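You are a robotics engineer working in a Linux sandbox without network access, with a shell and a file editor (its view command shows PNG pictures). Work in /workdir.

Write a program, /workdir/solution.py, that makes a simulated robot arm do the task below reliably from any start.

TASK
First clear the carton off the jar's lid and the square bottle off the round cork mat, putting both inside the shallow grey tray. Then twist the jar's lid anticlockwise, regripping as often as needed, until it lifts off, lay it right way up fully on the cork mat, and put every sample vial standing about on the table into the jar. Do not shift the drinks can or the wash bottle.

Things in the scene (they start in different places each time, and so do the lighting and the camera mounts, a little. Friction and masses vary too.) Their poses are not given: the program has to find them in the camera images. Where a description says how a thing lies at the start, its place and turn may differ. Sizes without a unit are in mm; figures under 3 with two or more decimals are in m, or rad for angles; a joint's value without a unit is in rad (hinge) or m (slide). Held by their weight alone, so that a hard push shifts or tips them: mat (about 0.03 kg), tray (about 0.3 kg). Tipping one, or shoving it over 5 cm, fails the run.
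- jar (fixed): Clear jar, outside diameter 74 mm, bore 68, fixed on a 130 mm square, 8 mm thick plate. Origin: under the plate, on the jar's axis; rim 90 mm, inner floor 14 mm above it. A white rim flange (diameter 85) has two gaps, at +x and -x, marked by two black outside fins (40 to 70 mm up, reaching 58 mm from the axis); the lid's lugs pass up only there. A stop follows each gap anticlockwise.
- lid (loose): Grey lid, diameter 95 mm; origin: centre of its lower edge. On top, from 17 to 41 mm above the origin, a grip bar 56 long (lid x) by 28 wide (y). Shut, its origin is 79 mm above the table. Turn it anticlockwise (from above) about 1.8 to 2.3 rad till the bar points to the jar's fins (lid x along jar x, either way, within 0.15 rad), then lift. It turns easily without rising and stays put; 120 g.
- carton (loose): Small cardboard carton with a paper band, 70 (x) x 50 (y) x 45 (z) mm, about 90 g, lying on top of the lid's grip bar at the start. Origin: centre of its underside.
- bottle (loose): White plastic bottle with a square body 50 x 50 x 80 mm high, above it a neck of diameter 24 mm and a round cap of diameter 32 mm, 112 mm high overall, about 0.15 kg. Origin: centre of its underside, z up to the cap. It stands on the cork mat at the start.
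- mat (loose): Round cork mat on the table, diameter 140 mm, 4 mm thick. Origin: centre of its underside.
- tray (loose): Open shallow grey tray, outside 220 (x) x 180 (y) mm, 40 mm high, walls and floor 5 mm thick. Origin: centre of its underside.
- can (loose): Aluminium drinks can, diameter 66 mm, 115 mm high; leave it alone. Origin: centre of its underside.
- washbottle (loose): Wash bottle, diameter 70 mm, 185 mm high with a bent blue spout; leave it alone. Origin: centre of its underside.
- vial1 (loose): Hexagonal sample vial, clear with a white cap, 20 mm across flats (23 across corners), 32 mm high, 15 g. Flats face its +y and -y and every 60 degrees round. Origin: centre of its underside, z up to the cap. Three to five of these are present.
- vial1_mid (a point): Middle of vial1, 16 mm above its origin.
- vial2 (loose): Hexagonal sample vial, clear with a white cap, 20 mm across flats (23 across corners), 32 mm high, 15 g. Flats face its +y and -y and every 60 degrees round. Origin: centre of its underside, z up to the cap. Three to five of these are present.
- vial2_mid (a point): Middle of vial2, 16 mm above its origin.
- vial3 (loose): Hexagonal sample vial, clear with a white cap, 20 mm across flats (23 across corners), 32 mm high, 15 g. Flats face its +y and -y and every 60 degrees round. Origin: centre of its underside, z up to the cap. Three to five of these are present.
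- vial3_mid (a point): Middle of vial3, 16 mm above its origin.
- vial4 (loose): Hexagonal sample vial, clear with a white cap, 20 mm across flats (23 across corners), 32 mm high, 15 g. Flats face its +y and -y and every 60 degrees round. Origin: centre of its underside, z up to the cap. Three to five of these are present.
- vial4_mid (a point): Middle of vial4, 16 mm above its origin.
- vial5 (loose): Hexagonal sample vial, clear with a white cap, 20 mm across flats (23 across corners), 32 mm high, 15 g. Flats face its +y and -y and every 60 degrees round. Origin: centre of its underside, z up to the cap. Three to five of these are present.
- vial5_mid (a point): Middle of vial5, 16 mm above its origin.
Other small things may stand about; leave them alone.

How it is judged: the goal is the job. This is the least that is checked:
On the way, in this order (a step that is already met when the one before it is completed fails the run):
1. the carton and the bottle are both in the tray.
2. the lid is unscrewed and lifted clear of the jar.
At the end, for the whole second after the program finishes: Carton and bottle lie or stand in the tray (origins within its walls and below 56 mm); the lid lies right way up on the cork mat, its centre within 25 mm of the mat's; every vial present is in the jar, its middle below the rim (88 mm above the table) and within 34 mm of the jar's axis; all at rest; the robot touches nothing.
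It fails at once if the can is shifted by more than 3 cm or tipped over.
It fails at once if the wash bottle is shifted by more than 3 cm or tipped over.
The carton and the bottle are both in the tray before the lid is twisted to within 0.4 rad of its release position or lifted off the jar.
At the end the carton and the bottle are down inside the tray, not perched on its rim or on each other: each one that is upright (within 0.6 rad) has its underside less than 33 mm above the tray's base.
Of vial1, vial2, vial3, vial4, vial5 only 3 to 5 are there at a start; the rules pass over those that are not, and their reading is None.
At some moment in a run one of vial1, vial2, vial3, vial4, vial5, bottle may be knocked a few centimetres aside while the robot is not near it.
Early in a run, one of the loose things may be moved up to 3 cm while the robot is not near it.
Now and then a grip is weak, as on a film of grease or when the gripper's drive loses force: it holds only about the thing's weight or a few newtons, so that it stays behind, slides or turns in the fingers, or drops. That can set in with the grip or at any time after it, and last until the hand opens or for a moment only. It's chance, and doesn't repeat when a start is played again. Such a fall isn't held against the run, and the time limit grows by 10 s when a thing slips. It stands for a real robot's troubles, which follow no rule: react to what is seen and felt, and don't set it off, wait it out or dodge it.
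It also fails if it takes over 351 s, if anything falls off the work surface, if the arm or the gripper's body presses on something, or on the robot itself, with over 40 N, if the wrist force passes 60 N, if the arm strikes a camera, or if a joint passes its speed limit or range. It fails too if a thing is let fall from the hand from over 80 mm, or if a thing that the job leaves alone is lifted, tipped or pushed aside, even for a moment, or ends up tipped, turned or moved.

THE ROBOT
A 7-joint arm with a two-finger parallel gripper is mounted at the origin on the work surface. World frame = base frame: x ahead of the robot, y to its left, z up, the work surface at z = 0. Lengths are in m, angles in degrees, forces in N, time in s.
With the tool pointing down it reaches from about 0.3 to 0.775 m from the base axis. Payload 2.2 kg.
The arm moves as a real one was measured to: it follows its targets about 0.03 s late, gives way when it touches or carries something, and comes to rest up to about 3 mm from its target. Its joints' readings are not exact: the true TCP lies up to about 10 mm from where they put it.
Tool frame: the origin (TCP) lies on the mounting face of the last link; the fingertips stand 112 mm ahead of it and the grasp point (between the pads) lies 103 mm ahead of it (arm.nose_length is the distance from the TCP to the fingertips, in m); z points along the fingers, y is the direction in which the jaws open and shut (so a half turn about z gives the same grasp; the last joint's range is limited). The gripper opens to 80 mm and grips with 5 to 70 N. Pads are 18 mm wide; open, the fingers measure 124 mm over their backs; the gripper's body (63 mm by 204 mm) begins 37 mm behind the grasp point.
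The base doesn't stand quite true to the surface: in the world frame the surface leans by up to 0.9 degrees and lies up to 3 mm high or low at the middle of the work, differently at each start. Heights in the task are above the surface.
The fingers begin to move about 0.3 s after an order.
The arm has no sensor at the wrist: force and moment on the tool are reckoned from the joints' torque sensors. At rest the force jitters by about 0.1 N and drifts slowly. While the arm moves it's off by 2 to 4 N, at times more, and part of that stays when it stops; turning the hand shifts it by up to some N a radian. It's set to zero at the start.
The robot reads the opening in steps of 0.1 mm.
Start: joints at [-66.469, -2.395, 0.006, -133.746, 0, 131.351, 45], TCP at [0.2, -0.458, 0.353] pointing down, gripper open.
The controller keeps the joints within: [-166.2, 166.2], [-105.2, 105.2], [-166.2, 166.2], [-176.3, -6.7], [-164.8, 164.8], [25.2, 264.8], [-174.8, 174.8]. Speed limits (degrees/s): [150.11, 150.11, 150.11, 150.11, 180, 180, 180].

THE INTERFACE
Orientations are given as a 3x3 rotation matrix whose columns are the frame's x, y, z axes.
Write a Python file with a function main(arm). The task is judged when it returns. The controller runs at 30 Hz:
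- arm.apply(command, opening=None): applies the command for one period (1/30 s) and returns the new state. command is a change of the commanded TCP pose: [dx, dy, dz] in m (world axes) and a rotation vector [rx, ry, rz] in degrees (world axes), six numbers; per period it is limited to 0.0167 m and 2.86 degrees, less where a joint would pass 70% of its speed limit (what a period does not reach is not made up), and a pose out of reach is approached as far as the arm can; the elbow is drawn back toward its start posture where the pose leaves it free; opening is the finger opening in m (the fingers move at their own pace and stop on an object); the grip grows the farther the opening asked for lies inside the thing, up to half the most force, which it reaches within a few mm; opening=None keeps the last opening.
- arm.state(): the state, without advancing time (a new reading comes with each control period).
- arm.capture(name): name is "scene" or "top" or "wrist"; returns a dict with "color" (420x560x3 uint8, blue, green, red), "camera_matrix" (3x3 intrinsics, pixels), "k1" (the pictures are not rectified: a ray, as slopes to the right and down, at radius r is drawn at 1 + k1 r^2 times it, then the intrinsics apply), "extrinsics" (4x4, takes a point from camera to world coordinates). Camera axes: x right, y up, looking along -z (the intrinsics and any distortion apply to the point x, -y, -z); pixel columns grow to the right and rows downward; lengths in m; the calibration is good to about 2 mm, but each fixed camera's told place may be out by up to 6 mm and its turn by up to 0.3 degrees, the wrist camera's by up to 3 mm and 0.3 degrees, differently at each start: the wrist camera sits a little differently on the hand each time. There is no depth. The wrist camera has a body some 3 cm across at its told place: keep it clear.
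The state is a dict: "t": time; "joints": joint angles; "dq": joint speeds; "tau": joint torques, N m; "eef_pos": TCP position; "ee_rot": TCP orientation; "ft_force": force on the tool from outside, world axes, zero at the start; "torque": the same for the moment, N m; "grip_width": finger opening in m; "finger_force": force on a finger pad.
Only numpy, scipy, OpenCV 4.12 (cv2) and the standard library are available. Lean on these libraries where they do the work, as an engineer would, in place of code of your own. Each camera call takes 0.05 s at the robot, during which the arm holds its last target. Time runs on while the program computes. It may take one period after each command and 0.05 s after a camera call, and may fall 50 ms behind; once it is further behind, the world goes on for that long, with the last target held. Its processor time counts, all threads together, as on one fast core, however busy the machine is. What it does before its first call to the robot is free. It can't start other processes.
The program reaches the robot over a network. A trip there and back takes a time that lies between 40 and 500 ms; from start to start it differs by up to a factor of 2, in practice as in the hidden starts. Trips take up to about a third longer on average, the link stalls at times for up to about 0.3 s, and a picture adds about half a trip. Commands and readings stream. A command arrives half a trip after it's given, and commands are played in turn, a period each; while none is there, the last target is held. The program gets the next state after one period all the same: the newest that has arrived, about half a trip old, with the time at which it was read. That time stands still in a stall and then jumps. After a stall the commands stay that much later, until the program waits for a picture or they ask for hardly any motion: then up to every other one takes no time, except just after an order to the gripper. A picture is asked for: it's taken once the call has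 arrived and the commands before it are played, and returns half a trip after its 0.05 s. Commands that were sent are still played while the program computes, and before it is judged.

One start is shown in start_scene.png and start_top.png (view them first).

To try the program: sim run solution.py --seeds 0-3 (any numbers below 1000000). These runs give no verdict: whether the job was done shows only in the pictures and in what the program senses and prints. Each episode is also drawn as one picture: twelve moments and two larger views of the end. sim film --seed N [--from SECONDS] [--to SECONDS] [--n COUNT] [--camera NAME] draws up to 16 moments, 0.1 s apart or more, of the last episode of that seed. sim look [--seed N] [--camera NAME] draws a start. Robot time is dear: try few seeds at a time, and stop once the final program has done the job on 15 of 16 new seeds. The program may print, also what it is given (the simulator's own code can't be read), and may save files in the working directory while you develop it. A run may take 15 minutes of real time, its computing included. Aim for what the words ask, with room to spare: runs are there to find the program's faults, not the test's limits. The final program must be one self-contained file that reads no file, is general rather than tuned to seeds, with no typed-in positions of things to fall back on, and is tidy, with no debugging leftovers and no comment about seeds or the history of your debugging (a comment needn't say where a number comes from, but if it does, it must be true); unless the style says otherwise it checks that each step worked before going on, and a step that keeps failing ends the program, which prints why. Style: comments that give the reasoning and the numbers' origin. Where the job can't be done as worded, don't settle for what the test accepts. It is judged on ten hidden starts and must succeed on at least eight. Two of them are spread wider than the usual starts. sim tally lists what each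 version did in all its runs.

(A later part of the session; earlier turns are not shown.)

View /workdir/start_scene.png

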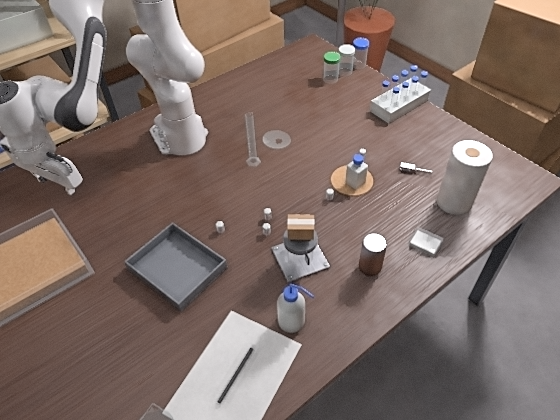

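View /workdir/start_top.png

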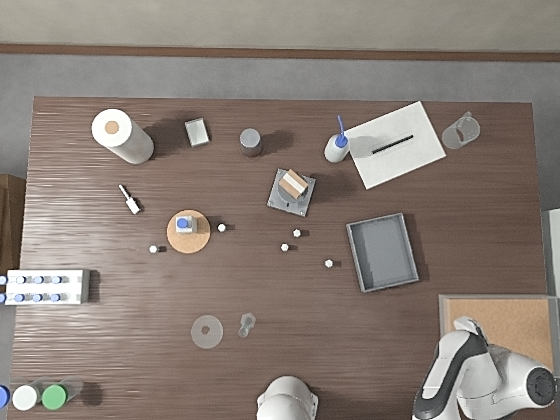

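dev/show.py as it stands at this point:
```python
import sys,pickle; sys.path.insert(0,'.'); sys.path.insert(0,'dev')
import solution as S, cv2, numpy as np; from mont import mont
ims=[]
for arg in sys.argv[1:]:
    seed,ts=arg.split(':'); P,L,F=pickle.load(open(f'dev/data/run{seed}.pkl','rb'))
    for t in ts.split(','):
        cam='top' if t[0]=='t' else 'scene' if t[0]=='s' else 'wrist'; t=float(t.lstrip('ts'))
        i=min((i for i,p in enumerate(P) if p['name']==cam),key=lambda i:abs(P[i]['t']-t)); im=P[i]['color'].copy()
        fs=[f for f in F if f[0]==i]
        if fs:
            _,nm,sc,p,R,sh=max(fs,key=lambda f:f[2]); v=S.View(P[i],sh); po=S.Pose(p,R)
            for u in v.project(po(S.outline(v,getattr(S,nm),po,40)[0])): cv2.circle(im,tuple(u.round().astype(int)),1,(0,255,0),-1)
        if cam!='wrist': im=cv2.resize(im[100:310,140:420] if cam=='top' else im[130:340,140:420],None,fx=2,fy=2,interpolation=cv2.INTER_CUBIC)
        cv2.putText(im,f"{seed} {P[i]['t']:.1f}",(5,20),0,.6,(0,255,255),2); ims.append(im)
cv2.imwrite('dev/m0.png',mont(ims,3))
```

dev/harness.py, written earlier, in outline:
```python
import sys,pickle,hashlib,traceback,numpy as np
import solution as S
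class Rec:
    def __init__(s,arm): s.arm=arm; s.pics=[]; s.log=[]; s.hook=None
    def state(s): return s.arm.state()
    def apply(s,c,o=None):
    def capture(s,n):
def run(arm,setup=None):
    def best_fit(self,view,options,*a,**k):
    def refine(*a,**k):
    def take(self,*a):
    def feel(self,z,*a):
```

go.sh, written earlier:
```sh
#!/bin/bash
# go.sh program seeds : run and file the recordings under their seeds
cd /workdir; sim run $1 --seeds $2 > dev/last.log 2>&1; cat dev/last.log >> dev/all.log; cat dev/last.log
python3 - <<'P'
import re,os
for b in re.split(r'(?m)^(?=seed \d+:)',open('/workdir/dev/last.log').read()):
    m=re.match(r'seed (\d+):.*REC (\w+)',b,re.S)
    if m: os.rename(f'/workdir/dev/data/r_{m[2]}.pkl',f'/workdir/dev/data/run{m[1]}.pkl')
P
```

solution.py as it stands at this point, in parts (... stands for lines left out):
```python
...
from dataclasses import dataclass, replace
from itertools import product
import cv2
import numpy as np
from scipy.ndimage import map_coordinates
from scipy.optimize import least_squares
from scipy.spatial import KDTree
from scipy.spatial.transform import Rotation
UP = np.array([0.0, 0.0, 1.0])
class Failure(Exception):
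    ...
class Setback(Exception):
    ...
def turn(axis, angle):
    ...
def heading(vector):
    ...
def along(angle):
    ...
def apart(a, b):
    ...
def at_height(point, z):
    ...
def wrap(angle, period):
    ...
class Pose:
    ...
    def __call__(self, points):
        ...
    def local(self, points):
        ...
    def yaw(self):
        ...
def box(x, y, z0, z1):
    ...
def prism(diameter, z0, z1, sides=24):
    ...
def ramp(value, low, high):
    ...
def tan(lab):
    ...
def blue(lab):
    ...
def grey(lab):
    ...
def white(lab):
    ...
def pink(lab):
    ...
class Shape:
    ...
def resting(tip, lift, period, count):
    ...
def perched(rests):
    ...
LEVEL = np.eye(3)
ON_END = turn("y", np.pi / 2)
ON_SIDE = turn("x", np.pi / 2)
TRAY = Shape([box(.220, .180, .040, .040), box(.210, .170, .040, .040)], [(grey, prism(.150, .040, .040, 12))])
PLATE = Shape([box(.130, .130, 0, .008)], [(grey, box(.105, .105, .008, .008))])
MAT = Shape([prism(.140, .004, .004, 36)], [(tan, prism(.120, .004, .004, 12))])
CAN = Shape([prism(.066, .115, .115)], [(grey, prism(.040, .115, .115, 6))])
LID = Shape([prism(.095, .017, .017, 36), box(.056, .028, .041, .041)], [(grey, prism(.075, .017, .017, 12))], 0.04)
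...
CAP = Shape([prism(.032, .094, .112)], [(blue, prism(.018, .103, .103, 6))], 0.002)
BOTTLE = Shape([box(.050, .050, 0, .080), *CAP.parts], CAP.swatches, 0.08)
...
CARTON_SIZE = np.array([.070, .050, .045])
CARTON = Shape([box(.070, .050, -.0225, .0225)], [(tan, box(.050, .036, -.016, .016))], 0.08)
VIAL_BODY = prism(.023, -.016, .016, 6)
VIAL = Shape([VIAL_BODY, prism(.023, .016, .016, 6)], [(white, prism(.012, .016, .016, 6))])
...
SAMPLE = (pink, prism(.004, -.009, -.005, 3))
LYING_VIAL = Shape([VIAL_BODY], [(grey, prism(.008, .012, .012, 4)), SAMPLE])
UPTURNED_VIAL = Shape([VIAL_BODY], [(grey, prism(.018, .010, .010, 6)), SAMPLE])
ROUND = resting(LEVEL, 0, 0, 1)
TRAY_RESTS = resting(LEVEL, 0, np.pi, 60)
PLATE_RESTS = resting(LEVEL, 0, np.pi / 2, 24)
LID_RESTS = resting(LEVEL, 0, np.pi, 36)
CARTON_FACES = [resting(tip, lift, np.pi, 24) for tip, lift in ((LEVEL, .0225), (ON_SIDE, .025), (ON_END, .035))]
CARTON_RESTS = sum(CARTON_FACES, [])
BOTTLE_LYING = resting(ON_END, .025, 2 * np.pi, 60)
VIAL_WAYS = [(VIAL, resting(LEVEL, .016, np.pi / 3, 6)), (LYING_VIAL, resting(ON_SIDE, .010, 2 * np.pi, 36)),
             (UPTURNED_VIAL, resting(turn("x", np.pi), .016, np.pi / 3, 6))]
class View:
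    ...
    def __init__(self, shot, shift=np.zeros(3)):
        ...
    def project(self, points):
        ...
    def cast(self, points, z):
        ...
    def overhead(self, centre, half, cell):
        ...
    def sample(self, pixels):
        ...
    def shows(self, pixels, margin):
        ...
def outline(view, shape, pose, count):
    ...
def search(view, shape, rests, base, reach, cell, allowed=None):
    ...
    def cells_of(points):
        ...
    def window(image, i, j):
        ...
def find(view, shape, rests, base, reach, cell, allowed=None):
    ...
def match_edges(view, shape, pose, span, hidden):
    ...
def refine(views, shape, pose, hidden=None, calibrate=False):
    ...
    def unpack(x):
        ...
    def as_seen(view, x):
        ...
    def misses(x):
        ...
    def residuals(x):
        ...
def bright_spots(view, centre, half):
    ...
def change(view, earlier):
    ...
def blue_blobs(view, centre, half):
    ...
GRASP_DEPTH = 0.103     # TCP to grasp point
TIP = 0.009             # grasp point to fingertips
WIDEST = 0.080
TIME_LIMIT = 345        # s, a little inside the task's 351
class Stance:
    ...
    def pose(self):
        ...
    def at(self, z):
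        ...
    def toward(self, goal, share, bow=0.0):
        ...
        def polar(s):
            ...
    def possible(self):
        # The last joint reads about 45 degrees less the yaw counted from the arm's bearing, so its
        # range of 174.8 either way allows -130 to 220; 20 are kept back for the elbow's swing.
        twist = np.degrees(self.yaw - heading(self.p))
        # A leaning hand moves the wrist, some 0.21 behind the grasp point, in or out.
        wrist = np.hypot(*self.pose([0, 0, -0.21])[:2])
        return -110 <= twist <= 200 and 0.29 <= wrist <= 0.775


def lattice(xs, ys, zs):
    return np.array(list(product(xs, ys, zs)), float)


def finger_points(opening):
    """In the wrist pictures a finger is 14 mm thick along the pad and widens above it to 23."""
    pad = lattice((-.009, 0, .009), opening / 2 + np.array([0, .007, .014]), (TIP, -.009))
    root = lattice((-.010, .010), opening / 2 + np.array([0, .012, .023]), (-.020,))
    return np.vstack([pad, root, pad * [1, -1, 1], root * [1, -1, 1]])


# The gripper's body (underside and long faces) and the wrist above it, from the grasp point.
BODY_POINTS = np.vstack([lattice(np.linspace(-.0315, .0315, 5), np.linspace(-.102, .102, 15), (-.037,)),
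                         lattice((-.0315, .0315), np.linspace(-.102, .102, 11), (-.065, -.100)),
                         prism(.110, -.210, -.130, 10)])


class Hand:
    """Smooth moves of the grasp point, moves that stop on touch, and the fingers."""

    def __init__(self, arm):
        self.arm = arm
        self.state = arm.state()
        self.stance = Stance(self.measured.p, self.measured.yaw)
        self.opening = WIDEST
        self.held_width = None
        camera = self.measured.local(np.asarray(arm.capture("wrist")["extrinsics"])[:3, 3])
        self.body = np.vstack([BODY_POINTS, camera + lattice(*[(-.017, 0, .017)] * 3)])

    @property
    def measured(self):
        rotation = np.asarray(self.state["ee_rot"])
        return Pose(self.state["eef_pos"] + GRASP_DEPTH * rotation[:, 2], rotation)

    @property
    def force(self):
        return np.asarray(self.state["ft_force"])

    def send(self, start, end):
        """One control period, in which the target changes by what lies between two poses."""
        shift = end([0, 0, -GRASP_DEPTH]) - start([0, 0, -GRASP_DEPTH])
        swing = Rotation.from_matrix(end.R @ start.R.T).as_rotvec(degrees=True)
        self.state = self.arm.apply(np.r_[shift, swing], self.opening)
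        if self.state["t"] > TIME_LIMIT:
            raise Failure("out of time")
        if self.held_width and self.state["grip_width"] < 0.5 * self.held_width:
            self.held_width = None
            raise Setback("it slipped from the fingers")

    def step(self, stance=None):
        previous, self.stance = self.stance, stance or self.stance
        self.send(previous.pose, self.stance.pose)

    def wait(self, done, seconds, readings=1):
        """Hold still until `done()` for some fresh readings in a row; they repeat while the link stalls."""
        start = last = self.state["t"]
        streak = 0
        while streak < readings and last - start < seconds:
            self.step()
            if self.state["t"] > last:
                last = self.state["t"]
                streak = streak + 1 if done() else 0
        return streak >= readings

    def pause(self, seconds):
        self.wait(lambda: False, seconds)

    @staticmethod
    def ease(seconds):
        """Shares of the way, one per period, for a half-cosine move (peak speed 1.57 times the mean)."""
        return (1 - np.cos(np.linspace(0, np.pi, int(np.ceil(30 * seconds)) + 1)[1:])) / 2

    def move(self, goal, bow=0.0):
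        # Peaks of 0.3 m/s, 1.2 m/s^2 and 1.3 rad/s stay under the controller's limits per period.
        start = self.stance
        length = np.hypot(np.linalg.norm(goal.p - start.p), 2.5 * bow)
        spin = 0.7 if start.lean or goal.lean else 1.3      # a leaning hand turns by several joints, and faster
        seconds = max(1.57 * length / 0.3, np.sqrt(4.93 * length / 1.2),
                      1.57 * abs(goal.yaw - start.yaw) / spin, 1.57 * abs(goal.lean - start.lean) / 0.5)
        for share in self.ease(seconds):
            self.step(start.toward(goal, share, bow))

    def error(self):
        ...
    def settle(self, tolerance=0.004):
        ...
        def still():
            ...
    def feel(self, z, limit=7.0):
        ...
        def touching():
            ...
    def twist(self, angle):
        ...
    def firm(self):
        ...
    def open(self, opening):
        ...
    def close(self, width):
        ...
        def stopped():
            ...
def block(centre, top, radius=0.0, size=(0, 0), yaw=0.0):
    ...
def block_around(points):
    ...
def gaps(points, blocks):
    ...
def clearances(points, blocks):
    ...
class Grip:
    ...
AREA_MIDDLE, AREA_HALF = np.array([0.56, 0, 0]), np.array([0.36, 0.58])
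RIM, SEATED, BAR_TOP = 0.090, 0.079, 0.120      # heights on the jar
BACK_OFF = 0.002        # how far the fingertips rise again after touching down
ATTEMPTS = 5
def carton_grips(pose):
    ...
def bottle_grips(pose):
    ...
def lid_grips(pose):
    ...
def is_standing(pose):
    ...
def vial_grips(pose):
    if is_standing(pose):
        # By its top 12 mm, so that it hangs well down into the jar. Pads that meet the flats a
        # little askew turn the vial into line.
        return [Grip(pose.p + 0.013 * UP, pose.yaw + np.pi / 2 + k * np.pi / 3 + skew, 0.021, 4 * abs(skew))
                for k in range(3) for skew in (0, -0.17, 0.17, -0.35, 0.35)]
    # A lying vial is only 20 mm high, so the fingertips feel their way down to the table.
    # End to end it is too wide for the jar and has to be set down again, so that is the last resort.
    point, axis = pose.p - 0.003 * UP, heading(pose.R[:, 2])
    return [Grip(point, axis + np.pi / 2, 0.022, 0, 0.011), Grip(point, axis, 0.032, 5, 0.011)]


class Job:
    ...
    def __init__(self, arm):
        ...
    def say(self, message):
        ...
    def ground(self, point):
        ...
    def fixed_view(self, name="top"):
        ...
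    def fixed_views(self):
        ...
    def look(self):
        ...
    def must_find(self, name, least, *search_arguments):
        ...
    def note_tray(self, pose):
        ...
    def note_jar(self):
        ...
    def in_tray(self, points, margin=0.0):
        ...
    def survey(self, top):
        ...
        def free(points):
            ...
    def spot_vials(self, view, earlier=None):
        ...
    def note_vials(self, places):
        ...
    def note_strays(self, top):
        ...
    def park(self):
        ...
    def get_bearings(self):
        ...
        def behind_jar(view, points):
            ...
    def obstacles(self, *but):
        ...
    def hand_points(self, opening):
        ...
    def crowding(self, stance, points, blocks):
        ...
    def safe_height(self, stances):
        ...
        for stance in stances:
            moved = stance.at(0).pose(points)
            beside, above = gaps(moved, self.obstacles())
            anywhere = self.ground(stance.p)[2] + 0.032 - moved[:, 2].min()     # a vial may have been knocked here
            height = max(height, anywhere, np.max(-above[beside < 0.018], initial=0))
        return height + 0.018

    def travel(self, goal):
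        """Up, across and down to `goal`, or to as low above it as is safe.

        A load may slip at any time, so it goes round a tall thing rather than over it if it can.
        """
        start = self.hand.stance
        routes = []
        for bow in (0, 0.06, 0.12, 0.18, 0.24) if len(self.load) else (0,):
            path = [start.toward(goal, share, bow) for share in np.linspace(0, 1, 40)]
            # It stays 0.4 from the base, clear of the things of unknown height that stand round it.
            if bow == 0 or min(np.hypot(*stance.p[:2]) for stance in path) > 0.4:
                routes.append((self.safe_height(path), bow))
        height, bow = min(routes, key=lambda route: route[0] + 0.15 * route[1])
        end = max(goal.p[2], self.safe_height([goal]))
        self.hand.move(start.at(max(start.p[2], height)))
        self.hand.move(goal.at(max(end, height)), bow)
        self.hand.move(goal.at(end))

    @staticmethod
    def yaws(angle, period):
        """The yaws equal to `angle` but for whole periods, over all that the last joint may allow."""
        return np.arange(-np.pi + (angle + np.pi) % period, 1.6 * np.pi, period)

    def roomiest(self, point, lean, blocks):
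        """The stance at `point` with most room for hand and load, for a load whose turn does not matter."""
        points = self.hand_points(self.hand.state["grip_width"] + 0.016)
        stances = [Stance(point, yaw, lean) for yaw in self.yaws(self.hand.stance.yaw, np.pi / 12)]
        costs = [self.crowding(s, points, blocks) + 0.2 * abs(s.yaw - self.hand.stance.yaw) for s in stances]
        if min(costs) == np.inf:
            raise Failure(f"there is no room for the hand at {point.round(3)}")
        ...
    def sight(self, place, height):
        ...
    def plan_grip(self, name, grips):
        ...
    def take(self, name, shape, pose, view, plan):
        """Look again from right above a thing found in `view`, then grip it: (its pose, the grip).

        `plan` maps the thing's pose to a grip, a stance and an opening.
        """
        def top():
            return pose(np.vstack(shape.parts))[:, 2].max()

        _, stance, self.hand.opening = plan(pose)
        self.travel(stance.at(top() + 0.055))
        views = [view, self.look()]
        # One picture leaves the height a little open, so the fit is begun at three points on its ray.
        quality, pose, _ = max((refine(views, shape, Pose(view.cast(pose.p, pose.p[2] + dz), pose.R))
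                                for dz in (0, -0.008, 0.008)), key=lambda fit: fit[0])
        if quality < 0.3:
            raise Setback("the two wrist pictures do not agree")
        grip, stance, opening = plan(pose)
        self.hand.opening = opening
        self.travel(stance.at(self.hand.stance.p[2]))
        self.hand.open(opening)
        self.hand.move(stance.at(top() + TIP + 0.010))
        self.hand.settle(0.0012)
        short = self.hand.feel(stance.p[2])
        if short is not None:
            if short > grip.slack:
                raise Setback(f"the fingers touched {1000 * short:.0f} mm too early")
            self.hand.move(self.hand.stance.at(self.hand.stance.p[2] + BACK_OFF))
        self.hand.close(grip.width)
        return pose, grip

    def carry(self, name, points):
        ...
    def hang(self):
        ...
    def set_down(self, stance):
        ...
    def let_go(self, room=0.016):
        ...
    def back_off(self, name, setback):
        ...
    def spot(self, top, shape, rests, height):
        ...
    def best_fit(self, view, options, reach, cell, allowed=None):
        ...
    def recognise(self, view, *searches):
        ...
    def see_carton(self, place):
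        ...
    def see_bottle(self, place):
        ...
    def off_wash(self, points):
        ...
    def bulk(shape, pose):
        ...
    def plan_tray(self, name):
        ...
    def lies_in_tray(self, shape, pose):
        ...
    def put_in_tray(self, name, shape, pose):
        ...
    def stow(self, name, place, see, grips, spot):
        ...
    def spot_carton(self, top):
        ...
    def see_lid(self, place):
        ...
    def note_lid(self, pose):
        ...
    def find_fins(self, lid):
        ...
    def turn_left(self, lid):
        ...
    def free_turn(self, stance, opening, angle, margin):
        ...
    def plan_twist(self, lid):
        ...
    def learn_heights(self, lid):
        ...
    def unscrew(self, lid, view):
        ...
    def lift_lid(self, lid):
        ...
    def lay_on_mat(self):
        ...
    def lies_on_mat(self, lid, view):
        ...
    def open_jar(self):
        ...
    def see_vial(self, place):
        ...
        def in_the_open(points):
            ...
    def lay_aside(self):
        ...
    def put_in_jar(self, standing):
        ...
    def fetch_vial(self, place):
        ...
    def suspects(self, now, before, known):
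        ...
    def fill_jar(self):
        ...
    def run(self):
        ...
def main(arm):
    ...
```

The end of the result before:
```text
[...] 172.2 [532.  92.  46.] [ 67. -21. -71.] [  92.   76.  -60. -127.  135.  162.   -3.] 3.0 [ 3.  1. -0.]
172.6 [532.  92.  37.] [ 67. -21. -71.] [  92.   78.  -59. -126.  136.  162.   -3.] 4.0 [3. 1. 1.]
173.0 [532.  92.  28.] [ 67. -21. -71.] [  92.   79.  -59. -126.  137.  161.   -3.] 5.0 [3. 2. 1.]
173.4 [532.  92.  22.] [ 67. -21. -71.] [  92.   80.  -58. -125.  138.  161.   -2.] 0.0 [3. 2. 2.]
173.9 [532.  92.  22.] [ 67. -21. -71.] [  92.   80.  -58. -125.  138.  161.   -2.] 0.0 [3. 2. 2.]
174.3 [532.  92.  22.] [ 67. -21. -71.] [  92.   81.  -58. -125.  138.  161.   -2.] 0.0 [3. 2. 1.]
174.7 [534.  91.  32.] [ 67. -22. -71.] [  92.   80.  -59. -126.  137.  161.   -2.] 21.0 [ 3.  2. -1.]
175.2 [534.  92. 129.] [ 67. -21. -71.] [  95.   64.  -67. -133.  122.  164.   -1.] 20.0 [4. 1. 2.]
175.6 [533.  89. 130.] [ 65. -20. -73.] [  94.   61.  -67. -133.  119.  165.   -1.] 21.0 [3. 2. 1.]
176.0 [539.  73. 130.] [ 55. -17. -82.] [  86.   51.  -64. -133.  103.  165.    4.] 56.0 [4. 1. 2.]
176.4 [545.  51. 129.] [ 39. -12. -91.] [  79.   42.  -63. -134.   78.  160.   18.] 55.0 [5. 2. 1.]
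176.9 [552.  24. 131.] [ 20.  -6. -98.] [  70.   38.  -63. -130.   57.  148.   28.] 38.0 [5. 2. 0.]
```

```bash
cd /workdir && python3 - <<'P'
import pickle,numpy as np
np.set_printoptions(precision=0,suppress=True,linewidth=200)
P,L,F=pickle.load(open('dev/data/run8.pkl','rb'))
print([(p['name'],round(p['t'],1)) for p in P if 112<p['t']<135])
last=-1
for c,o,s in L:
    R=s['ee_rot']
    if 112<s['t']<135 and s['t']>last+0.5:
        last=s['t']; print(f"{s['t']:.1f}",(s['eef_pos']+R[:,2]*.103)*1000,(R[:,2]*1000),np.array(s['joints']),np.abs(s['dq']).max().round(),np.array(s['ft_force']))
P
python3 dev/show.py 8:125.3,131
```

View /workdir/dev/m0.png

```text
[('wrist', 119.0), ('top', 119.5), ('scene', 119.8), ('wrist', 125.1), ('wrist', 125.6), ('wrist', 130.7), ('wrist', 131.1)]
112.0 [588.  91. 142.] [   -0.    -3. -1000.] [  13.   22.   -4. -118.    2.  140.   85.] 26.0 [3. 0. 1.]
112.5 [578.   3. 142.] [   -0.    -2. -1000.] [   6.   20.   -5. -121.    3.  141.   76.] 7.0 [ 4. -0. -0.]
113.0 [577.  -1. 142.] [    0.     2. -1000.] [   4.   20.   -5. -122.    3.  142.   75.] 2.0 [5. 0. 1.]
113.5 [577.  -1. 142.] [    0.     2. -1000.] [   4.   20.   -4. -122.    2.  142.   75.] 2.0 [5. 0. 1.]
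114.1 [577.  -0. 183.] [    7.     3. -1000.] [   3.   16.   -3. -121.    2.  137.   76.] 22.0 [5. 1. 0.]
114.6 [576.  -0. 246.] [    7.     4. -1000.] [   3.   10.   -3. -119.    1.  129.   76.] 19.0 [ 3. -1.  1.]
115.1 [574. -26. 249.] [   -0.     1. -1000.] [   1.   10.   -3. -119.    1.  128.   76.] 9.0 [ 4.  0. -1.]
115.7 [ 543. -141.  249.] [   -2.    -2. -1000.] [  -7.    7.   -8. -122.    1.  129.   70.] 18.0 [ 2.  2. -1.]
116.2 [ 467. -276.  249.] [   -2.    -1. -1000.] [ -17.    5.  -13. -125.    1.  130.   62.] 22.0 [3. 1. 2.]
116.9 [ 307. -414.  249.] [    1.     3. -1000.] [ -33.    0.  -20. -131.    0.  131.   51.] 21.0 [1. 1. 0.]
117.4 [ 224. -451.  249.] [    2.     3. -1000.] [ -42.   -2.  -22. -133.   -1.  131.   47.] 12.0 [-0.  1.  0.]
118.0 [ 200. -458.  249.] [    2.     2. -1000.] [ -47.   -2.  -19. -134.   -1.  131.   46.] 7.0 [0. 0. 0.]
119.0 [ 200. -458.  249.] [   -1.     0. -1000.] [ -53.   -2.  -14. -134.   -1.  131.   46.] 0.0 [0. 0. 0.]
120.0 [ 199. -458.  249.] [   -1.     0. -1000.] [ -54.   -2.  -13. -134.   -1.  131.   46.] 0.0 [0. 1. 0.]
120.5 [ 211. -453.  248.] [    0.     0. -1000.] [ -54.   -2.  -11. -134.   -1.  132.   47.] 6.0 [-1.  1.  0.]
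121.0 [ 276. -423.  236.] [    1.     0. -1000.] [ -52.   -0.   -5. -134.    0.  133.   54.] 22.0 [-2.  1. -1.]
121.6 [ 388. -342.  215.] [    3.     3. -1000.] [ -44.    4.    3. -132.    0.  136.   70.] 32.0 [ 0. -0. -2.]
122.1 [ 485. -216.  190.] [    3.     4. -1000.] [ -33.    8.    9. -130.   -2.  139.   88.] 38.0 [0. 1. 1.]
122.6 [541. -61. 166.] [    2.     4. -1000.] [ -20.   13.   13. -128.   -4.  141.  108.] 35.0 [-0. -0. -0.]
123.2 [550.  75. 146.] [    1.     4. -1000.] [  -7.   17.   14. -126.   -6.  143.  124.] 23.0 [ 0.  2. -0.]
123.7 [541. 149. 136.] [    0.     3. -1000.] [   2.   19.   13. -125.   -7.  143.  132.] 12.0 [0. 2. 0.]
124.2 [540. 159. 134.] [    2.    -1. -1000.] [   5.   19.   11. -125.   -6.  144.  132.] 5.0 [-0.  1. -0.]
124.7 [540. 159. 133.] [    2.    -1. -1000.] [   7.   19.    9. -125.   -5.  144.  132.] 3.0 [ 0.  1. -0.]
125.2 [540. 159. 133.] [    2.    -1. -1000.] [   8.   19.    8. -125.   -5.  144.  131.] 0.0 [0. 1. 0.]
125.8 [540. 159. 133.] [    2.    -1. -1000.] [   9.   19.    8. -125.   -4.  144.  131.] 0.0 [1. 1. 1.]
126.3 [540. 159. 133.] [    2.    -2. -1000.] [   9.   19.    7. -125.   -4.  144.  127.] 24.0 [ 2.  1. -1.]
126.8 [541. 156. 128.] [    2.    -2. -1000.] [   8.   20.    8. -125.   -5.  144.  108.] 51.0 [ 2. -0. -0.]
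127.3 [544. 150. 120.] [    1.    -2. -1000.] [   4.   21.   11. -124.   -7.  145.   74.] 69.0 [8. 0. 0.]
127.8 [547. 144. 110.] [   -0.    -1. -1000.] [  -0.   23.   15. -124.  -10.  146.   38.] 70.0 [11.  2. -2.]
128.4 [550. 138. 102.] [   -1.    -1. -1000.] [  -3.   25.   17. -123.  -13.  146.    5.] 57.0 [12.  7. -1.]
128.9 [551. 134.  96.] [   -2.     0. -1000.] [  -4.   26.   18. -123.  -14.  147.  -19.] 29.0 [10.  8. -0.]
129.4 [552. 133.  94.] [   -2.     0. -1000.] [  -3.   26.   16. -123.  -12.  147.  -26.] 6.0 [ 9. 10. -0.]
129.9 [553. 133.  93.] [   -2.     0. -1000.] [   0.   26.   13. -123.  -10.  147.  -27.] 5.0 [ 9. 10. -0.]
130.7 [553. 133.  93.] [   -2.     0. -1000.] [   3.   25.   10. -123.   -8.  148.  -29.] 0.0 [ 9. 10. -1.]
131.3 [553. 133.  93.] [   -2.     0. -1000.] [   4.   25.   10. -123.   -8.  148.  -29.] 0.0 [ 9. 10. -1.]
131.8 [549. 132.  82.] [   -5.    -1. -1000.] [   5.   26.    8. -124.   -7.  149.  -30.] 19.0 [10. 11.  1.]
132.3 [551. 132.  56.] [   -2.     1. -1000.] [   7.   30.    6. -123.   -7.  152.  -30.] 3.0 [11. 11.  0.]
132.8 [550. 132.  52.] [   -3.     0. -1000.] [   8.   30.    5. -123.   -5.  152.  -31.] 5.0 [11. 10.  2.]
133.4 [550. 132.  40.] [   -2.     1. -1000.] [   9.   32.    4. -122.   -5.  154.  -32.] 2.0 [ 9. 10.  1.]
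133.9 [551. 132.  33.] [   -1.     1. -1000.] [  10.   33.    3. -122.   -4.  155.  -32.] 2.0 [10. 10.  0.]
134.4 [551. 132.  33.] [   -1.     1. -1000.] [  10.   33.    3. -122.   -3.  155.  -33.] 1.0 [10. 10.  0.]
134.9 [551. 132.  33.] [   -1.     1. -1000.] [  11.   33.    2. -122.   -3.  155.  -33.] 1.0 [10. 10.  1.]
```

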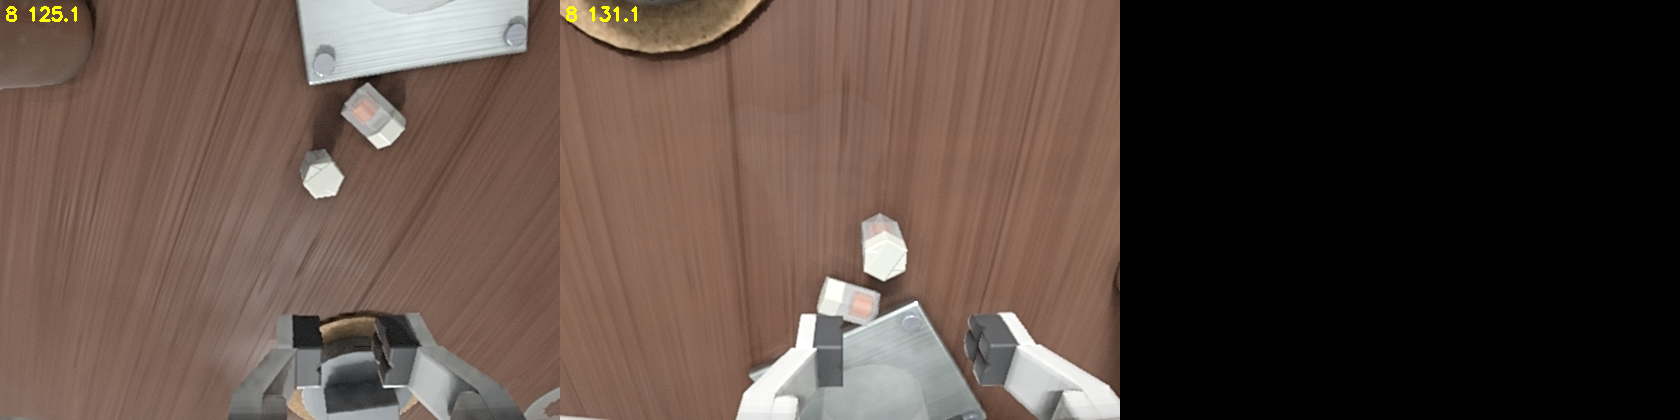

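```bash
cd /workdir && python3 - <<'P'
import sys; sys.path.insert(0,'dev')
from ed import *
rep('''        wrist = np.hypot(*self.pose([0, 0, -0.21])[:2])
        return -110 <= twist <= 200 and 0.29 <= wrist <= 0.775
''','''        wrist = np.hypot(*self.pose([0, 0, -0.21])[:2])
        # Near the table the forearm points about 25 degrees outward. A hand that leans far the same
        # way straightens the wrist, which then flips and swings the elbow down to the side.
        straightens = abs(self.lean) > 0.3 and self.pose.R[:, 2] @ along(heading(self.p)) > 0.1
        return -110 <= twist <= 200 and 0.29 <= wrist <= 0.775 and not straightens
''')
rep('''        # Peaks of 0.3 m/s, 1.2 m/s^2 and 1.3 rad/s stay under the controller's limits per period.
''','''        # Peaks of 0.3 m/s, 1.2 m/s^2 and 1.3 rad/s stay under the controller's limits per period.
        # Leaning is slower, because the nearly straight wrist has to turn several times as fast.
''')
rep('''        spin = 0.7 if start.lean or goal.lean else 1.3      # a leaning hand turns by several joints, and faster
''','')
rep('''abs(goal.yaw - start.yaw) / spin, 1.57 * abs(goal.lean - start.lean) / 0.5)''','''abs(goal.yaw - start.yaw) / 1.3, 1.57 * abs(goal.lean - start.lean) / 0.3)''')
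between('''        A load may slip at any time, so it goes round''','''    @staticmethod
    def yaws''','''        A load may slip at any time, so it goes round a tall thing rather than over it if it can.
        But for small corrections the hand crosses upright, as it would lean all ways while turning.
        """
        start = self.hand.stance
        small = start.lean == goal.lean and abs(goal.yaw - start.yaw) < 0.2 and apart(start.p, goal.p) < 0.03
        first, last = (start, goal) if small else (replace(start, lean=0.0), replace(goal, lean=0.0))
        leaning = [a.toward(b, share) for a, b in ((start, first), (goal, last)) for share in (0, 0.25, 0.5, 0.75)]
        routes = []
        for bow in (0, 0.06, 0.12, 0.18, 0.24) if len(self.load) else (0,):
            path = [first.toward(last, share, bow) for share in np.linspace(0, 1, 40)]
            # It stays 0.4 from the base, clear of the things of unknown height that stand round it.
            if bow == 0 or min(np.hypot(*stance.p[:2]) for stance in path) > 0.4:
                routes.append((self.safe_height(path + leaning), bow))
        height, bow = min(routes, key=lambda route: route[0] + 0.15 * route[1])
        end = max(goal.p[2], self.safe_height([goal]))
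        for stance in (start, first):
            self.hand.move(stance.at(max(start.p[2], height)))
        self.hand.move(last.at(max(end, height)), bow)
        self.hand.move(goal.at(max(end, height)))
        self.hand.move(goal.at(end))

''')
between('''        _, stance, self.hand.opening = plan(pose)''','''        grip, stance, opening = plan(pose)''','''        def fit(*views):
            # One picture leaves the height a little open, so the fit is begun at three points on its ray.
            return max((refine(views, shape, Pose(view.cast(pose.p, pose.p[2] + dz), pose.R))[:2]
                        for dz in (0, -0.008, 0.008)), key=lambda result: result[0])

        _, stance, self.hand.opening = plan(pose)
        self.travel(stance.at(top() + 0.055))
        close = self.look()
        quality, fitted = fit(view, close)
        if quality < 0.45:
            # Turning the hand between two pictures doubles what error is left in the camera's
            # place, so the first is replaced by one from straight above the second.
            self.hand.move(self.hand.stance.at(self.hand.stance.p[2] + 0.05))
            quality, fitted = max((quality, fitted), fit(self.look(), close), key=lambda result: result[0])
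        if quality < 0.35:
            raise Setback("the wrist pictures do not agree")
        pose = fitted
''')
rep('''    # A lying vial is only 20 mm high, so the fingertips feel their way down to the table.
''','''    # A lying vial is only 20 mm high, so the fingertips are sent 7 mm past the table, to stop on it.
''')
rep("pose.p - 0.003 * UP, heading","pose.p - 0.008 * UP, heading")
rep("0.022, 0, 0.011), Grip(point, axis, 0.032, 5, 0.011)","0.022, 0, 0.017), Grip(point, axis, 0.032, 4, 0.017)")
save()
P
cat dev/ed.py; grep -n "def travel" -A32 solution.py; grep -n "def take" -A48 solution.py; cat dev/drops.py dev/dropC.py
```

```text
s=open('/workdir/solution.py').read()
def rep(a,b,n=1):
    global s
    assert s.count(a)==n,(a,s.count(a))
    s=s.replace(a,b)
def between(a,b,new):
    global s
    i=s.index(a); j=s.index(b,i); s=s[:i]+new+s[j:]
def save(): open('/workdir/solution.py','w').write(s)
901:    def travel(self, goal):
902-        """Up, across and down to `goal`, or to as low above it as is safe.
903-
904-        A load may slip at any time, so it goes round a tall thing rather than over it if it can.
905-        But for small corrections the hand crosses upright, as it would lean all ways while turning.
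906-        """
907-        start = self.hand.stance
908-        small = start.lean == goal.lean and abs(goal.yaw - start.yaw) < 0.2 and apart(start.p, goal.p) < 0.03
909-        first, last = (start, goal) if small else (replace(start, lean=0.0), replace(goal, lean=0.0))
910-        leaning = [a.toward(b, share) for a, b in ((start, first), (goal, last)) for share in (0, 0.25, 0.5, 0.75)]
911-        routes = []
912-        for bow in (0, 0.06, 0.12, 0.18, 0.24) if len(self.load) else (0,):
913-            path = [first.toward(last, share, bow) for share in np.linspace(0, 1, 40)]
914-            # It stays 0.4 from the base, clear of the things of unknown height that stand round it.
915-            if bow == 0 or min(np.hypot(*stance.p[:2]) for stance in path) > 0.4:
916-                routes.append((self.safe_height(path + leaning), bow))
917-        height, bow = min(routes, key=lambda route: route[0] + 0.15 * route[1])
918-        end = max(goal.p[2], self.safe_height([goal]))
919-        for stance in (start, first):
920-            self.hand.move(stance.at(max(start.p[2], height)))
921-        self.hand.move(last.at(max(end, height)), bow)
922-        self.hand.move(goal.at(max(end, height)))
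923-        self.hand.move(goal.at(end))
924-
925-    @staticmethod
926-    def yaws(angle, period):
927-        """The yaws equal to `angle` but for whole periods, over all that the last joint may allow."""
928-        return np.arange(-np.pi + (angle + np.pi) % period, 1.6 * np.pi, period)
929-
930-    def roomiest(self, point, lean, blocks):
931-        """The stance at `point` with most room for hand and load, for a load whose turn does not matter."""
932-        points = self.hand_points(self.hand.state["grip_width"] + 0.016)
933-        stances = [Stance(point, yaw, lean) for yaw in self.yaws(self.hand.stance.yaw, np.pi / 12)]
968:    def take(self, name, shape, pose, view, plan):
969-        """Look again from right above a thing found in `view`, then grip it: (its pose, the grip).
970-
971-        `plan` maps the thing's pose to a grip, a stance and an opening.
972-        """
973-        def top():
974-            return pose(np.vstack(shape.parts))[:, 2].max()
975-
976-        def fit(*views):
977-            # One picture leaves the height a little open, so the fit is begun at three points on its ray.
978-            return max((refine(views, shape, Pose(view.cast(pose.p, pose.p[2] + dz), pose.R))[:2]
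979-                        for dz in (0, -0.008, 0.008)), key=lambda result: result[0])
980-
981-        _, stance, self.hand.opening = plan(pose)
982-        self.travel(stance.at(top() + 0.055))
983-        close = self.look()
984-        quality, fitted = fit(view, close)
985-        if quality < 0.45:
986-            # Turning the hand between two pictures doubles what error is left in the camera's
987-            # place, so the first is replaced by one from straight above the second.
988-            self.hand.move(self.hand.stance.at(self.hand.stance.p[2] + 0.05))
989-            quality, fitted = max((quality, fitted), fit(self.look(), close), key=lambda result: result[0])
990-        if quality < 0.35:
991-            raise Setback("the wrist pictures do not agree")
992-        pose = fitted
993-        grip, stance, opening = plan(pose)
994-        self.hand.opening = opening
995-        self.travel(stance.at(self.hand.stance.p[2]))
996-        self.hand.open(opening)
997-        self.hand.move(stance.at(top() + TIP + 0.010))
998-        self.hand.settle(0.0012)
999-        short = self.hand.feel(stance.p[2])
1000-        if short is not None:
1001-            if short > grip.slack:
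1002-                raise Setback(f"the fingers touched {1000 * short:.0f} mm too early")
1003-            self.hand.move(self.hand.stance.at(self.hand.stance.p[2] + BACK_OFF))
1004-        self.hand.close(grip.width)
1005-        return pose, grip
1006-
1007-    def carry(self, name, points):
1008-        """From now on the thing moves with the hand and is no obstacle."""
1009-        self.load = self.hand.stance.pose.local(points)
1010-        self.blocks.pop(name, None)
1011-
1012-    def hang(self):
1013-        """How far the load reaches below the grasp point."""
1014-        return -self.hand.stance.at(0).pose(self.load)[:, 2].min()
1015-
1016-    def set_down(self, stance):
import sys; sys.path.insert(0,'/workdir/dev')
import harness, numpy as np
def make(plan):
    # plan: name -> list of (kind, distance) per carry; kind 'from' = gone that far, 'jar' = that near the jar's axis
    def setup(r,S):
        st={'job':None,'rule':None,'n':0}
        c=S.Job.carry
        def carry(self,name,pts):
            c(self,name,pts); st.update(job=self,p=self.hand.stance.p.copy(),rule=plan[name].pop(0) if plan.get(name) else None)
        S.Job.carry=carry
        def hook(cmd,o):
            j=st['job']
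            if st['rule'] and j.hand.held_width:
                k,d=st['rule']; p=j.hand.stance.p
                if (S.apart(p,st['p'])>d if k=='from' else S.apart(p,j.jar.p if k=='jar' else j.tray.p)<d):
                    st.update(rule=None,n=8,w=j.hand.held_width+.008); j.say(f'   TEST DROP at {p}')
            if st['n']>0: st['n']-=1; o=st['w']
            return cmd,o
        r.hook=hook
    return lambda arm: harness.run(arm,setup)
import sys; sys.path.insert(0,'/workdir/dev')
import drops
main=drops.make({'vial':[('jar',.17),None,('jar',.075),None,('jar',.045)]})
```

```bash
cd /workdir && cat > dev/lean.py <<'P'
import sys; sys.path.insert(0,'/workdir/dev')
import harness, numpy as np
def setup(r,S):
    def run(self):
        self.get_bearings()
        prod=S.product
        for place,L in zip(list(self.vials),(.78,.52,.26)):
            def product(*a):
                if len(a)==3 and a[0]==(0, .26, -.26, .52, -.52, .78, -.78): a=((L,-L),)+a[1:]
                return prod(*a)
            S.product=product
            try:
                shape,pose,view=self.see_vial(place)
                self.note_vials([p for p in self.vials if p is not place])
                pose,_=self.take("vial",shape,pose,view,lambda pose:self.plan_grip("vial",S.vial_grips(pose)))
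                print('   q',np.round(self.hand.state['joints']),self.hand.stance.pose.R[:,2]@S.along(S.heading(pose.p)))
                self.carry("vial",pose(S.VIAL_BODY)); self.lay_aside()
                print('   q',np.round(self.hand.state['joints']))
            except S.Setback as e: self.back_off('vial',e)
    S.Job.run=run
def main(arm): harness.run(arm,setup)
P
dev/go.sh dev/lean.py 11; python3 - <<'P'
import pickle,numpy as np
np.set_printoptions(precision=0,suppress=True,linewidth=200)
P,L,F=pickle.load(open('/workdir/dev/data/run11.pkl','rb'))
q=np.array([l[2]['joints'] for l in L]); print(q.min(0),q.max(0))
P
```

```text
seed 11: ran (78.33 s, 1.39 s of it while the program computed)
  peaks (forces smoothed over 0.04 s; joint_speed as a share of its limit): {'wrist_N': 11.46, 'joint_speed': 0.78}
  printed:
     12.8 s  jar at [ 0.576 -0.02   0.003]; wrist camera off by [-1.2 -3.9 -0.9] mm, top camera by [10.7  3.1  2.6] mm
     15.0 s     fit VIAL 0.84 [0.4336 0.0408 0.0191] up[ 0.   -0.01  1.  ]
     33.5 s     took [0.4312 0.0369 0.0137] up[-0.01  0.01  1.  ] hand [0.4312 0.0369 0.0267] yaw -77 lean 0.78 w 0.0195 q [0.85, 0.85, 0.85] he None
       q [ -98.  -50.  125. -144.   -7.  160.  162.] 0.09867359881042931
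                touch 16.5 short
       q [  11.   31.   16. -128.   37.  126. -107.]
     59.3 s     fit VIAL 0.84 [0.4428 0.17   0.02  ] up[ 0.01 -0.    1.  ]
     67.4 s     took [0.4439 0.1697 0.0177] up[ 0.01 -0.01  1.  ] hand [0.4439 0.1697 0.0307] yaw 117 lean 0.52 w 0.0197 q [0.89, 0.89, 0.89] he None
       q [  -0.   28.   15. -133.   41.  145.  -96.] -0.05678829111838492
                touch 45.5 short
     76.9 s  giving up: found no free place to regrip a vial
    REC a5cf02
seed 11 drawn, picture: /workdir/pics/film_34_11.png
1 run
[ -98.  -50.   -5. -151.  -40.  114. -127.] [  37.   31.  125. -121.   41.  160.  175.]
```

```bash
cd /workdir && python3 - <<'P'
import pickle,numpy as np,glob
np.set_printoptions(precision=3,suppress=True,linewidth=200)
D=[]
for s in (7,106,44,58,23,10,1,4):
    P,L,F=pickle.load(open(f'dev/data/run{s}.pkl','rb'))
    for c,o,st in L[::5]:
        R=st['ee_rot'];q=st['joints'];p=st['eef_pos']+R[:,2]*.103
        if R[2,2]<-0.999 and abs(q[4])<6: D.append((np.hypot(*p[:2]),p[2],180-q[5]))
D=np.array(D)
for z0,z1 in((0,.06),(.06,.12),(.12,.18),(.18,.3)):
    print(z0,z1,[(round(r,2),round(float(np.mean(D[m,2])),0)) for r in np.arange(.3,.8,.05) if (m:=(D[:,1]>z0)&(D[:,1]<z1)&(abs(D[:,0]-r)<.025)).any()])
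P,L,F=pickle.load(open('dev/data/run11.pkl','rb'))
last=-1
np.set_printoptions(precision=0)
for c,o,s in L:
    R=s['ee_rot']
    if R[2,2]>-0.999 and s['t']>last+0.7:
        last=s['t']; print(f"{s['t']:.1f}",(s['eef_pos']+R[:,2]*.103)*1000,R[:,2]*100,np.array(s['joints']),np.abs(s['dq']).max().round())
P
```

```text
0 0.06 [(np.float64(0.4), 12.0), (np.float64(0.45), 15.0), (np.float64(0.5), 21.0), (np.float64(0.55), 24.0), (np.float64(0.6), 31.0), (np.float64(0.65), 35.0), (np.float64(0.7), 42.0)]
0.06 0.12 [(np.float64(0.35), 14.0), (np.float64(0.4), 21.0), (np.float64(0.45), 22.0), (np.float64(0.5), 27.0), (np.float64(0.55), 31.0), (np.float64(0.6), 35.0), (np.float64(0.65), 41.0), (np.float64(0.7), 48.0), (np.float64(0.75), 54.0)]
0.12 0.18 [(np.float64(0.35), 22.0), (np.float64(0.4), 27.0), (np.float64(0.45), 30.0), (np.float64(0.5), 34.0), (np.float64(0.55), 36.0), (np.float64(0.6), 41.0), (np.float64(0.65), 46.0), (np.float64(0.7), 52.0), (np.float64(0.75), 56.0)]
0.18 0.3 [(np.float64(0.4), 37.0), (np.float64(0.45), 43.0), (np.float64(0.5), 47.0), (np.float64(0.55), 47.0), (np.float64(0.6), 50.0), (np.float64(0.65), 55.0), (np.float64(0.7), 61.0), (np.float64(0.75), 67.0)]
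22.3 [435.  40. 192.] [   0.   -4. -100.] [   1.   -6.    5. -148.   -3.  142.  140.] 13.0
23.0 [433.  40. 192.] [  2. -19. -98.] [   1.   -6.    7. -148.  -16.  140.  151.] 21.0
23.7 [433.  40. 192.] [  3. -39. -92.] [   2.   -4.    9. -146.  -31.  134.  166.] 19.0
24.4 [435.  38. 193.] [  4. -53. -85.] [ -23.   -2.   37. -143.  -40.  128.  175.] 105.0
25.2 [434.  39. 194.] [  5. -62. -78.] [ -71.   -9.   88. -143.  -37.  128.  175.] 15.0
25.9 [434.  40. 182.] [  5. -64. -77.] [ -78.  -17.   96. -143.  -30.  131.  171.] 61.0
26.6 [435.  39.  92.] [  5. -64. -77.] [ -96.  -35.  117. -144.  -14.  147.  166.] 8.0
27.5 [435.  39.  91.] [  5. -64. -76.] [ -94.  -37.  116. -144.   -9.  147.  162.] 0.0
28.2 [433.  42.  90.] [  5. -70. -71.] [ -91.  -42.  116. -143.   -7.  145.  162.] 2.0
29.0 [433.  41.  90.] [  5. -70. -71.] [ -91.  -42.  115. -143.   -6.  145.  162.] 0.0
29.7 [433.  41. 141.] [  5. -70. -71.] [ -82.  -38.  105. -144.   -8.  139.  159.] 2.0
30.4 [437.  41. 141.] [ 10. -70. -71.] [ -81.  -38.  104. -145.  -10.  143.  157.] 63.0
31.2 [430.  36.  55.] [ 16. -69. -71.] [ -94.  -46.  120. -146.   -9.  158.  161.] 24.0
31.9 [430.  37.  44.] [ 16. -69. -71.] [ -95.  -48.  122. -146.   -9.  158.  162.] 5.0
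32.6 [431.  36.  27.] [ 16. -69. -71.] [ -98.  -50.  125. -144.   -8.  160.  162.] 0.0
33.3 [431.  36.  27.] [ 16. -69. -71.] [ -98.  -50.  125. -144.   -7.  160.  162.] 0.0
34.0 [434.  38.  99.] [ 16. -68. -71.] [ -87.  -42.  111. -148.  -10.  153.  158.] 55.0
35.0 [431.  37. 146.] [ 15. -67. -73.] [ -78.  -36.  100. -149.  -14.  148.  156.] 1.0
35.7 [431.  37. 146.] [ 14. -59. -80.] [ -79.  -30.   98. -150.  -14.  149.  154.] 12.0
36.4 [431.  37. 147.] [ 10. -42. -90.] [ -80.  -19.   94. -151.  -13.  151.  148.] 16.0
37.1 [431.  37. 147.] [  5. -23. -97.] [ -81.   -8.   90. -151.  -12.  151.  141.] 15.0
37.9 [430.  36. 146.] [   2.   -7. -100.] [ -69.   -1.   74. -151.   -7.  151.  133.] 29.0
44.1 [343. 289. 147.] [  -4.    3. -100.] [  24.    3.   15. -147.    4.  148.  -67.] 15.0
44.9 [343. 289. 146.] [-18.  11. -98.] [  25.    4.   12. -144.   18.  142.  -80.] 18.0
45.6 [343. 289. 146.] [-35.  22. -91.] [  24.    7.    9. -139.   29.  132.  -91.] 15.0
46.3 [343. 289. 146.] [-49.  31. -81.] [  22.   11.    8. -135.   35.  122.  -98.] 12.0
47.0 [343. 289. 146.] [-58.  36. -73.] [  20.   14.    8. -132.   38.  115. -101.] 6.0
47.8 [342. 288. 115.] [-60.  37. -71.] [  19.   19.    8. -131.   39.  117. -104.] 32.0
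48.5 [344. 290.  77.] [-59.  37. -71.] [  17.   24.   10. -129.   40.  121. -106.] 2.0
49.2 [343. 289.  71.] [-60.  37. -71.] [  16.   25.   11. -130.   39.  122. -106.] 2.0
49.9 [344. 289.  63.] [-59.  37. -71.] [  15.   27.   12. -129.   39.  123. -106.] 4.0
50.6 [343. 289.  51.] [-59.  37. -71.] [  14.   29.   13. -129.   39.  124. -107.] 2.0
51.4 [343. 289.  41.] [-59.  37. -71.] [  13.   30.   14. -128.   38.  125. -107.] 6.0
52.1 [344. 290.  33.] [-60.  37. -71.] [  13.   31.   15. -128.   38.  126. -107.] 1.0
52.8 [344. 290.  34.] [-60.  37. -71.] [  12.   31.   16. -128.   37.  126. -107.] 1.0
53.5 [346. 291.  75.] [-59.  38. -71.] [  11.   26.   17. -129.   37.  123. -105.] 26.0
54.2 [344. 289. 100.] [-59.  37. -72.] [  11.   21.   17. -131.   37.  120. -103.] 2.0
55.0 [345. 290. 101.] [-53.  33. -78.] [  13.   19.   16. -133.   35.  125. -101.] 11.0
55.7 [345. 290. 101.] [-39.  25. -88.] [  18.   15.   15. -138.   31.  135.  -96.] 15.0
56.4 [344. 291. 101.] [-23.  15. -96.] [  25.   12.   12. -142.   22.  146.  -86.] 17.0
57.1 [344. 290. 101.] [ -8.   5. -99.] [  32.   10.    8. -146.    9.  154.  -72.] 19.0
61.2 [442. 169. 101.] [  -2.    5. -100.] [  23.   12.   -2. -142.    8.  154.  -60.] 19.0
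61.9 [442. 169. 102.] [-11.  21. -97.] [  14.   13.    4. -140.   24.  148.  -76.] 23.0
62.6 [442. 169. 102.] [-20.  37. -91.] [   8.   15.    8. -137.   36.  140.  -89.] 11.0
63.4 [442. 169. 101.] [-24.  43. -87.] [   5.   16.    9. -135.   39.  136.  -92.] 2.0
64.4 [443. 169.  91.] [-24.  44. -87.] [   4.   18.   10. -135.   39.  137.  -93.] 0.0
65.1 [442. 168.  48.] [-23.  44. -87.] [   3.   24.   11. -134.   41.  142.  -95.] 7.0
65.8 [443. 169.  46.] [-23.  44. -87.] [   2.   25.   12. -134.   41.  143.  -96.] 3.0
66.6 [443. 169.  31.] [-23.  44. -87.] [   1.   27.   14. -133.   41.  145.  -96.] 2.0
67.3 [444. 169.  32.] [-23.  44. -87.] [  -0.   27.   15. -133.   41.  145.  -96.] 1.0
68.0 [444. 170.  88.] [-22.  44. -87.] [  -1.   19.   15. -135.   38.  139.  -92.] 2.0
68.7 [444. 170.  84.] [-19.  38. -90.] [   1.   18.   14. -136.   35.  143.  -88.] 11.0
69.5 [444. 170.  84.] [-11.  21. -97.] [   9.   16.   10. -140.   23.  152.  -75.] 23.0
70.2 [444. 170.  84.] [  -2.    5. -100.] [  18.   15.    2. -142.    6.  157.  -58.] 19.0
73.2 [343. 289.  85.] [  -4.   -2. -100.] [  27.   13.   12. -145.   -5.  155. -119.] 14.0
73.9 [343. 289.  84.] [-19. -10. -98.] [  28.   16.   11. -138.   -1.  141. -123.] 23.0
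74.6 [343. 289.  84.] [-36. -19. -91.] [  30.   21.    9. -129.    2.  126. -125.] 17.0
75.3 [344. 289.  84.] [-44. -23. -87.] [  31.   23.    7. -125.    3.  119. -126.] 2.0
76.1 [344. 289.  75.] [-44. -23. -87.] [  32.   24.    6. -124.    3.  120. -127.] 3.0
76.8 [344. 289.  62.] [-44. -23. -87.] [  33.   26.    5. -124.    4.  121. -127.] 1.0
```

```bash
cd /workdir && python3 - <<'P'
import sys; sys.path.insert(0,'dev')
from ed import *
between('''        # The last joint reads about 45 degrees''','''def lattice''','''        bearing = heading(self.p)
        # The forearm's slant outward from the vertical, fitted to the joints' readings.
        slant = max(1.7 * (np.hypot(*self.p[:2]) + self.p[2] - 0.32), 0.05)
        # To lean the hand sideways the forearm rolls. Asked to roll far, as when the hand leans
        # outward and straightens the wrist, the arm swings its elbow down to the side instead.
        fingers = turn("y", slant) @ turn("z", -bearing) @ self.pose.R[:, 2]
        roll = np.degrees(np.arctan2(fingers[1], -fingers[0]))
        # The last joint reads about 45 degrees less this twist, so its range of 174.8 either way
        # allows -130 to 220; 20 are kept back for the elbow's swing.
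        twist = np.degrees(self.yaw - bearing) + roll
        # A leaning hand moves the wrist, some 0.21 behind the grasp point, in or out.
        wrist = np.hypot(*self.pose([0, 0, -0.21])[:2])
        return abs(roll) < 65 and -110 <= twist <= 200 and 0.29 <= wrist <= 0.775


''')
save()
P
python3 - <<'P'
import sys; sys.path.insert(0,'/workdir')
from solution import *
def info(p,y,l):
    s=Stance(np.array(p),np.radians(y),l); b=heading(s.p); sl=max(1.7*(np.hypot(*s.p[:2])+s.p[2]-.32),.05)
    f=turn("y",sl)@turn("z",-b)@s.pose.R[:,2]; print(s.pose.R[:,2].round(2),np.degrees(sl).round(),f.round(2),np.degrees(np.arctan2(f[1],-f[0])).round(),s.possible)
info([.4312,.0369,.0267],-77,.78); info([.4439,.1697,.03],117,.52); info([.5325,.0924,.0226],-18,.78); info([.5325,.0924,.0226],-18,-.78); info([.5,0,.03],0,0); info([.3,0,.02],0,0); info([.5,0,.03],0,.26)
P
```

```text
[ 0.16 -0.69 -0.71] 14.0 [-0.07 -0.7  -0.71] -84.0 False
[-0.23  0.44 -0.87] 18.0 [-0.32  0.49 -0.81] 57.0 True
[ 0.67 -0.22 -0.71] 24.0 [ 0.28 -0.33 -0.9 ] -131.0 False
[-0.67  0.22 -0.71] 24.0 [-0.85  0.33 -0.4 ] 21.0 True
[ 0. -0. -1.] 20.0 [-0.35 -0.   -0.94] -0.0 True
[ 0. -0. -1.] 3.0 [-0.05 -0.   -1.  ] -0.0 True
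[ 0.26 -0.   -0.97] 20.0 [-0.1 -0.  -1. ] -0.0 True
```

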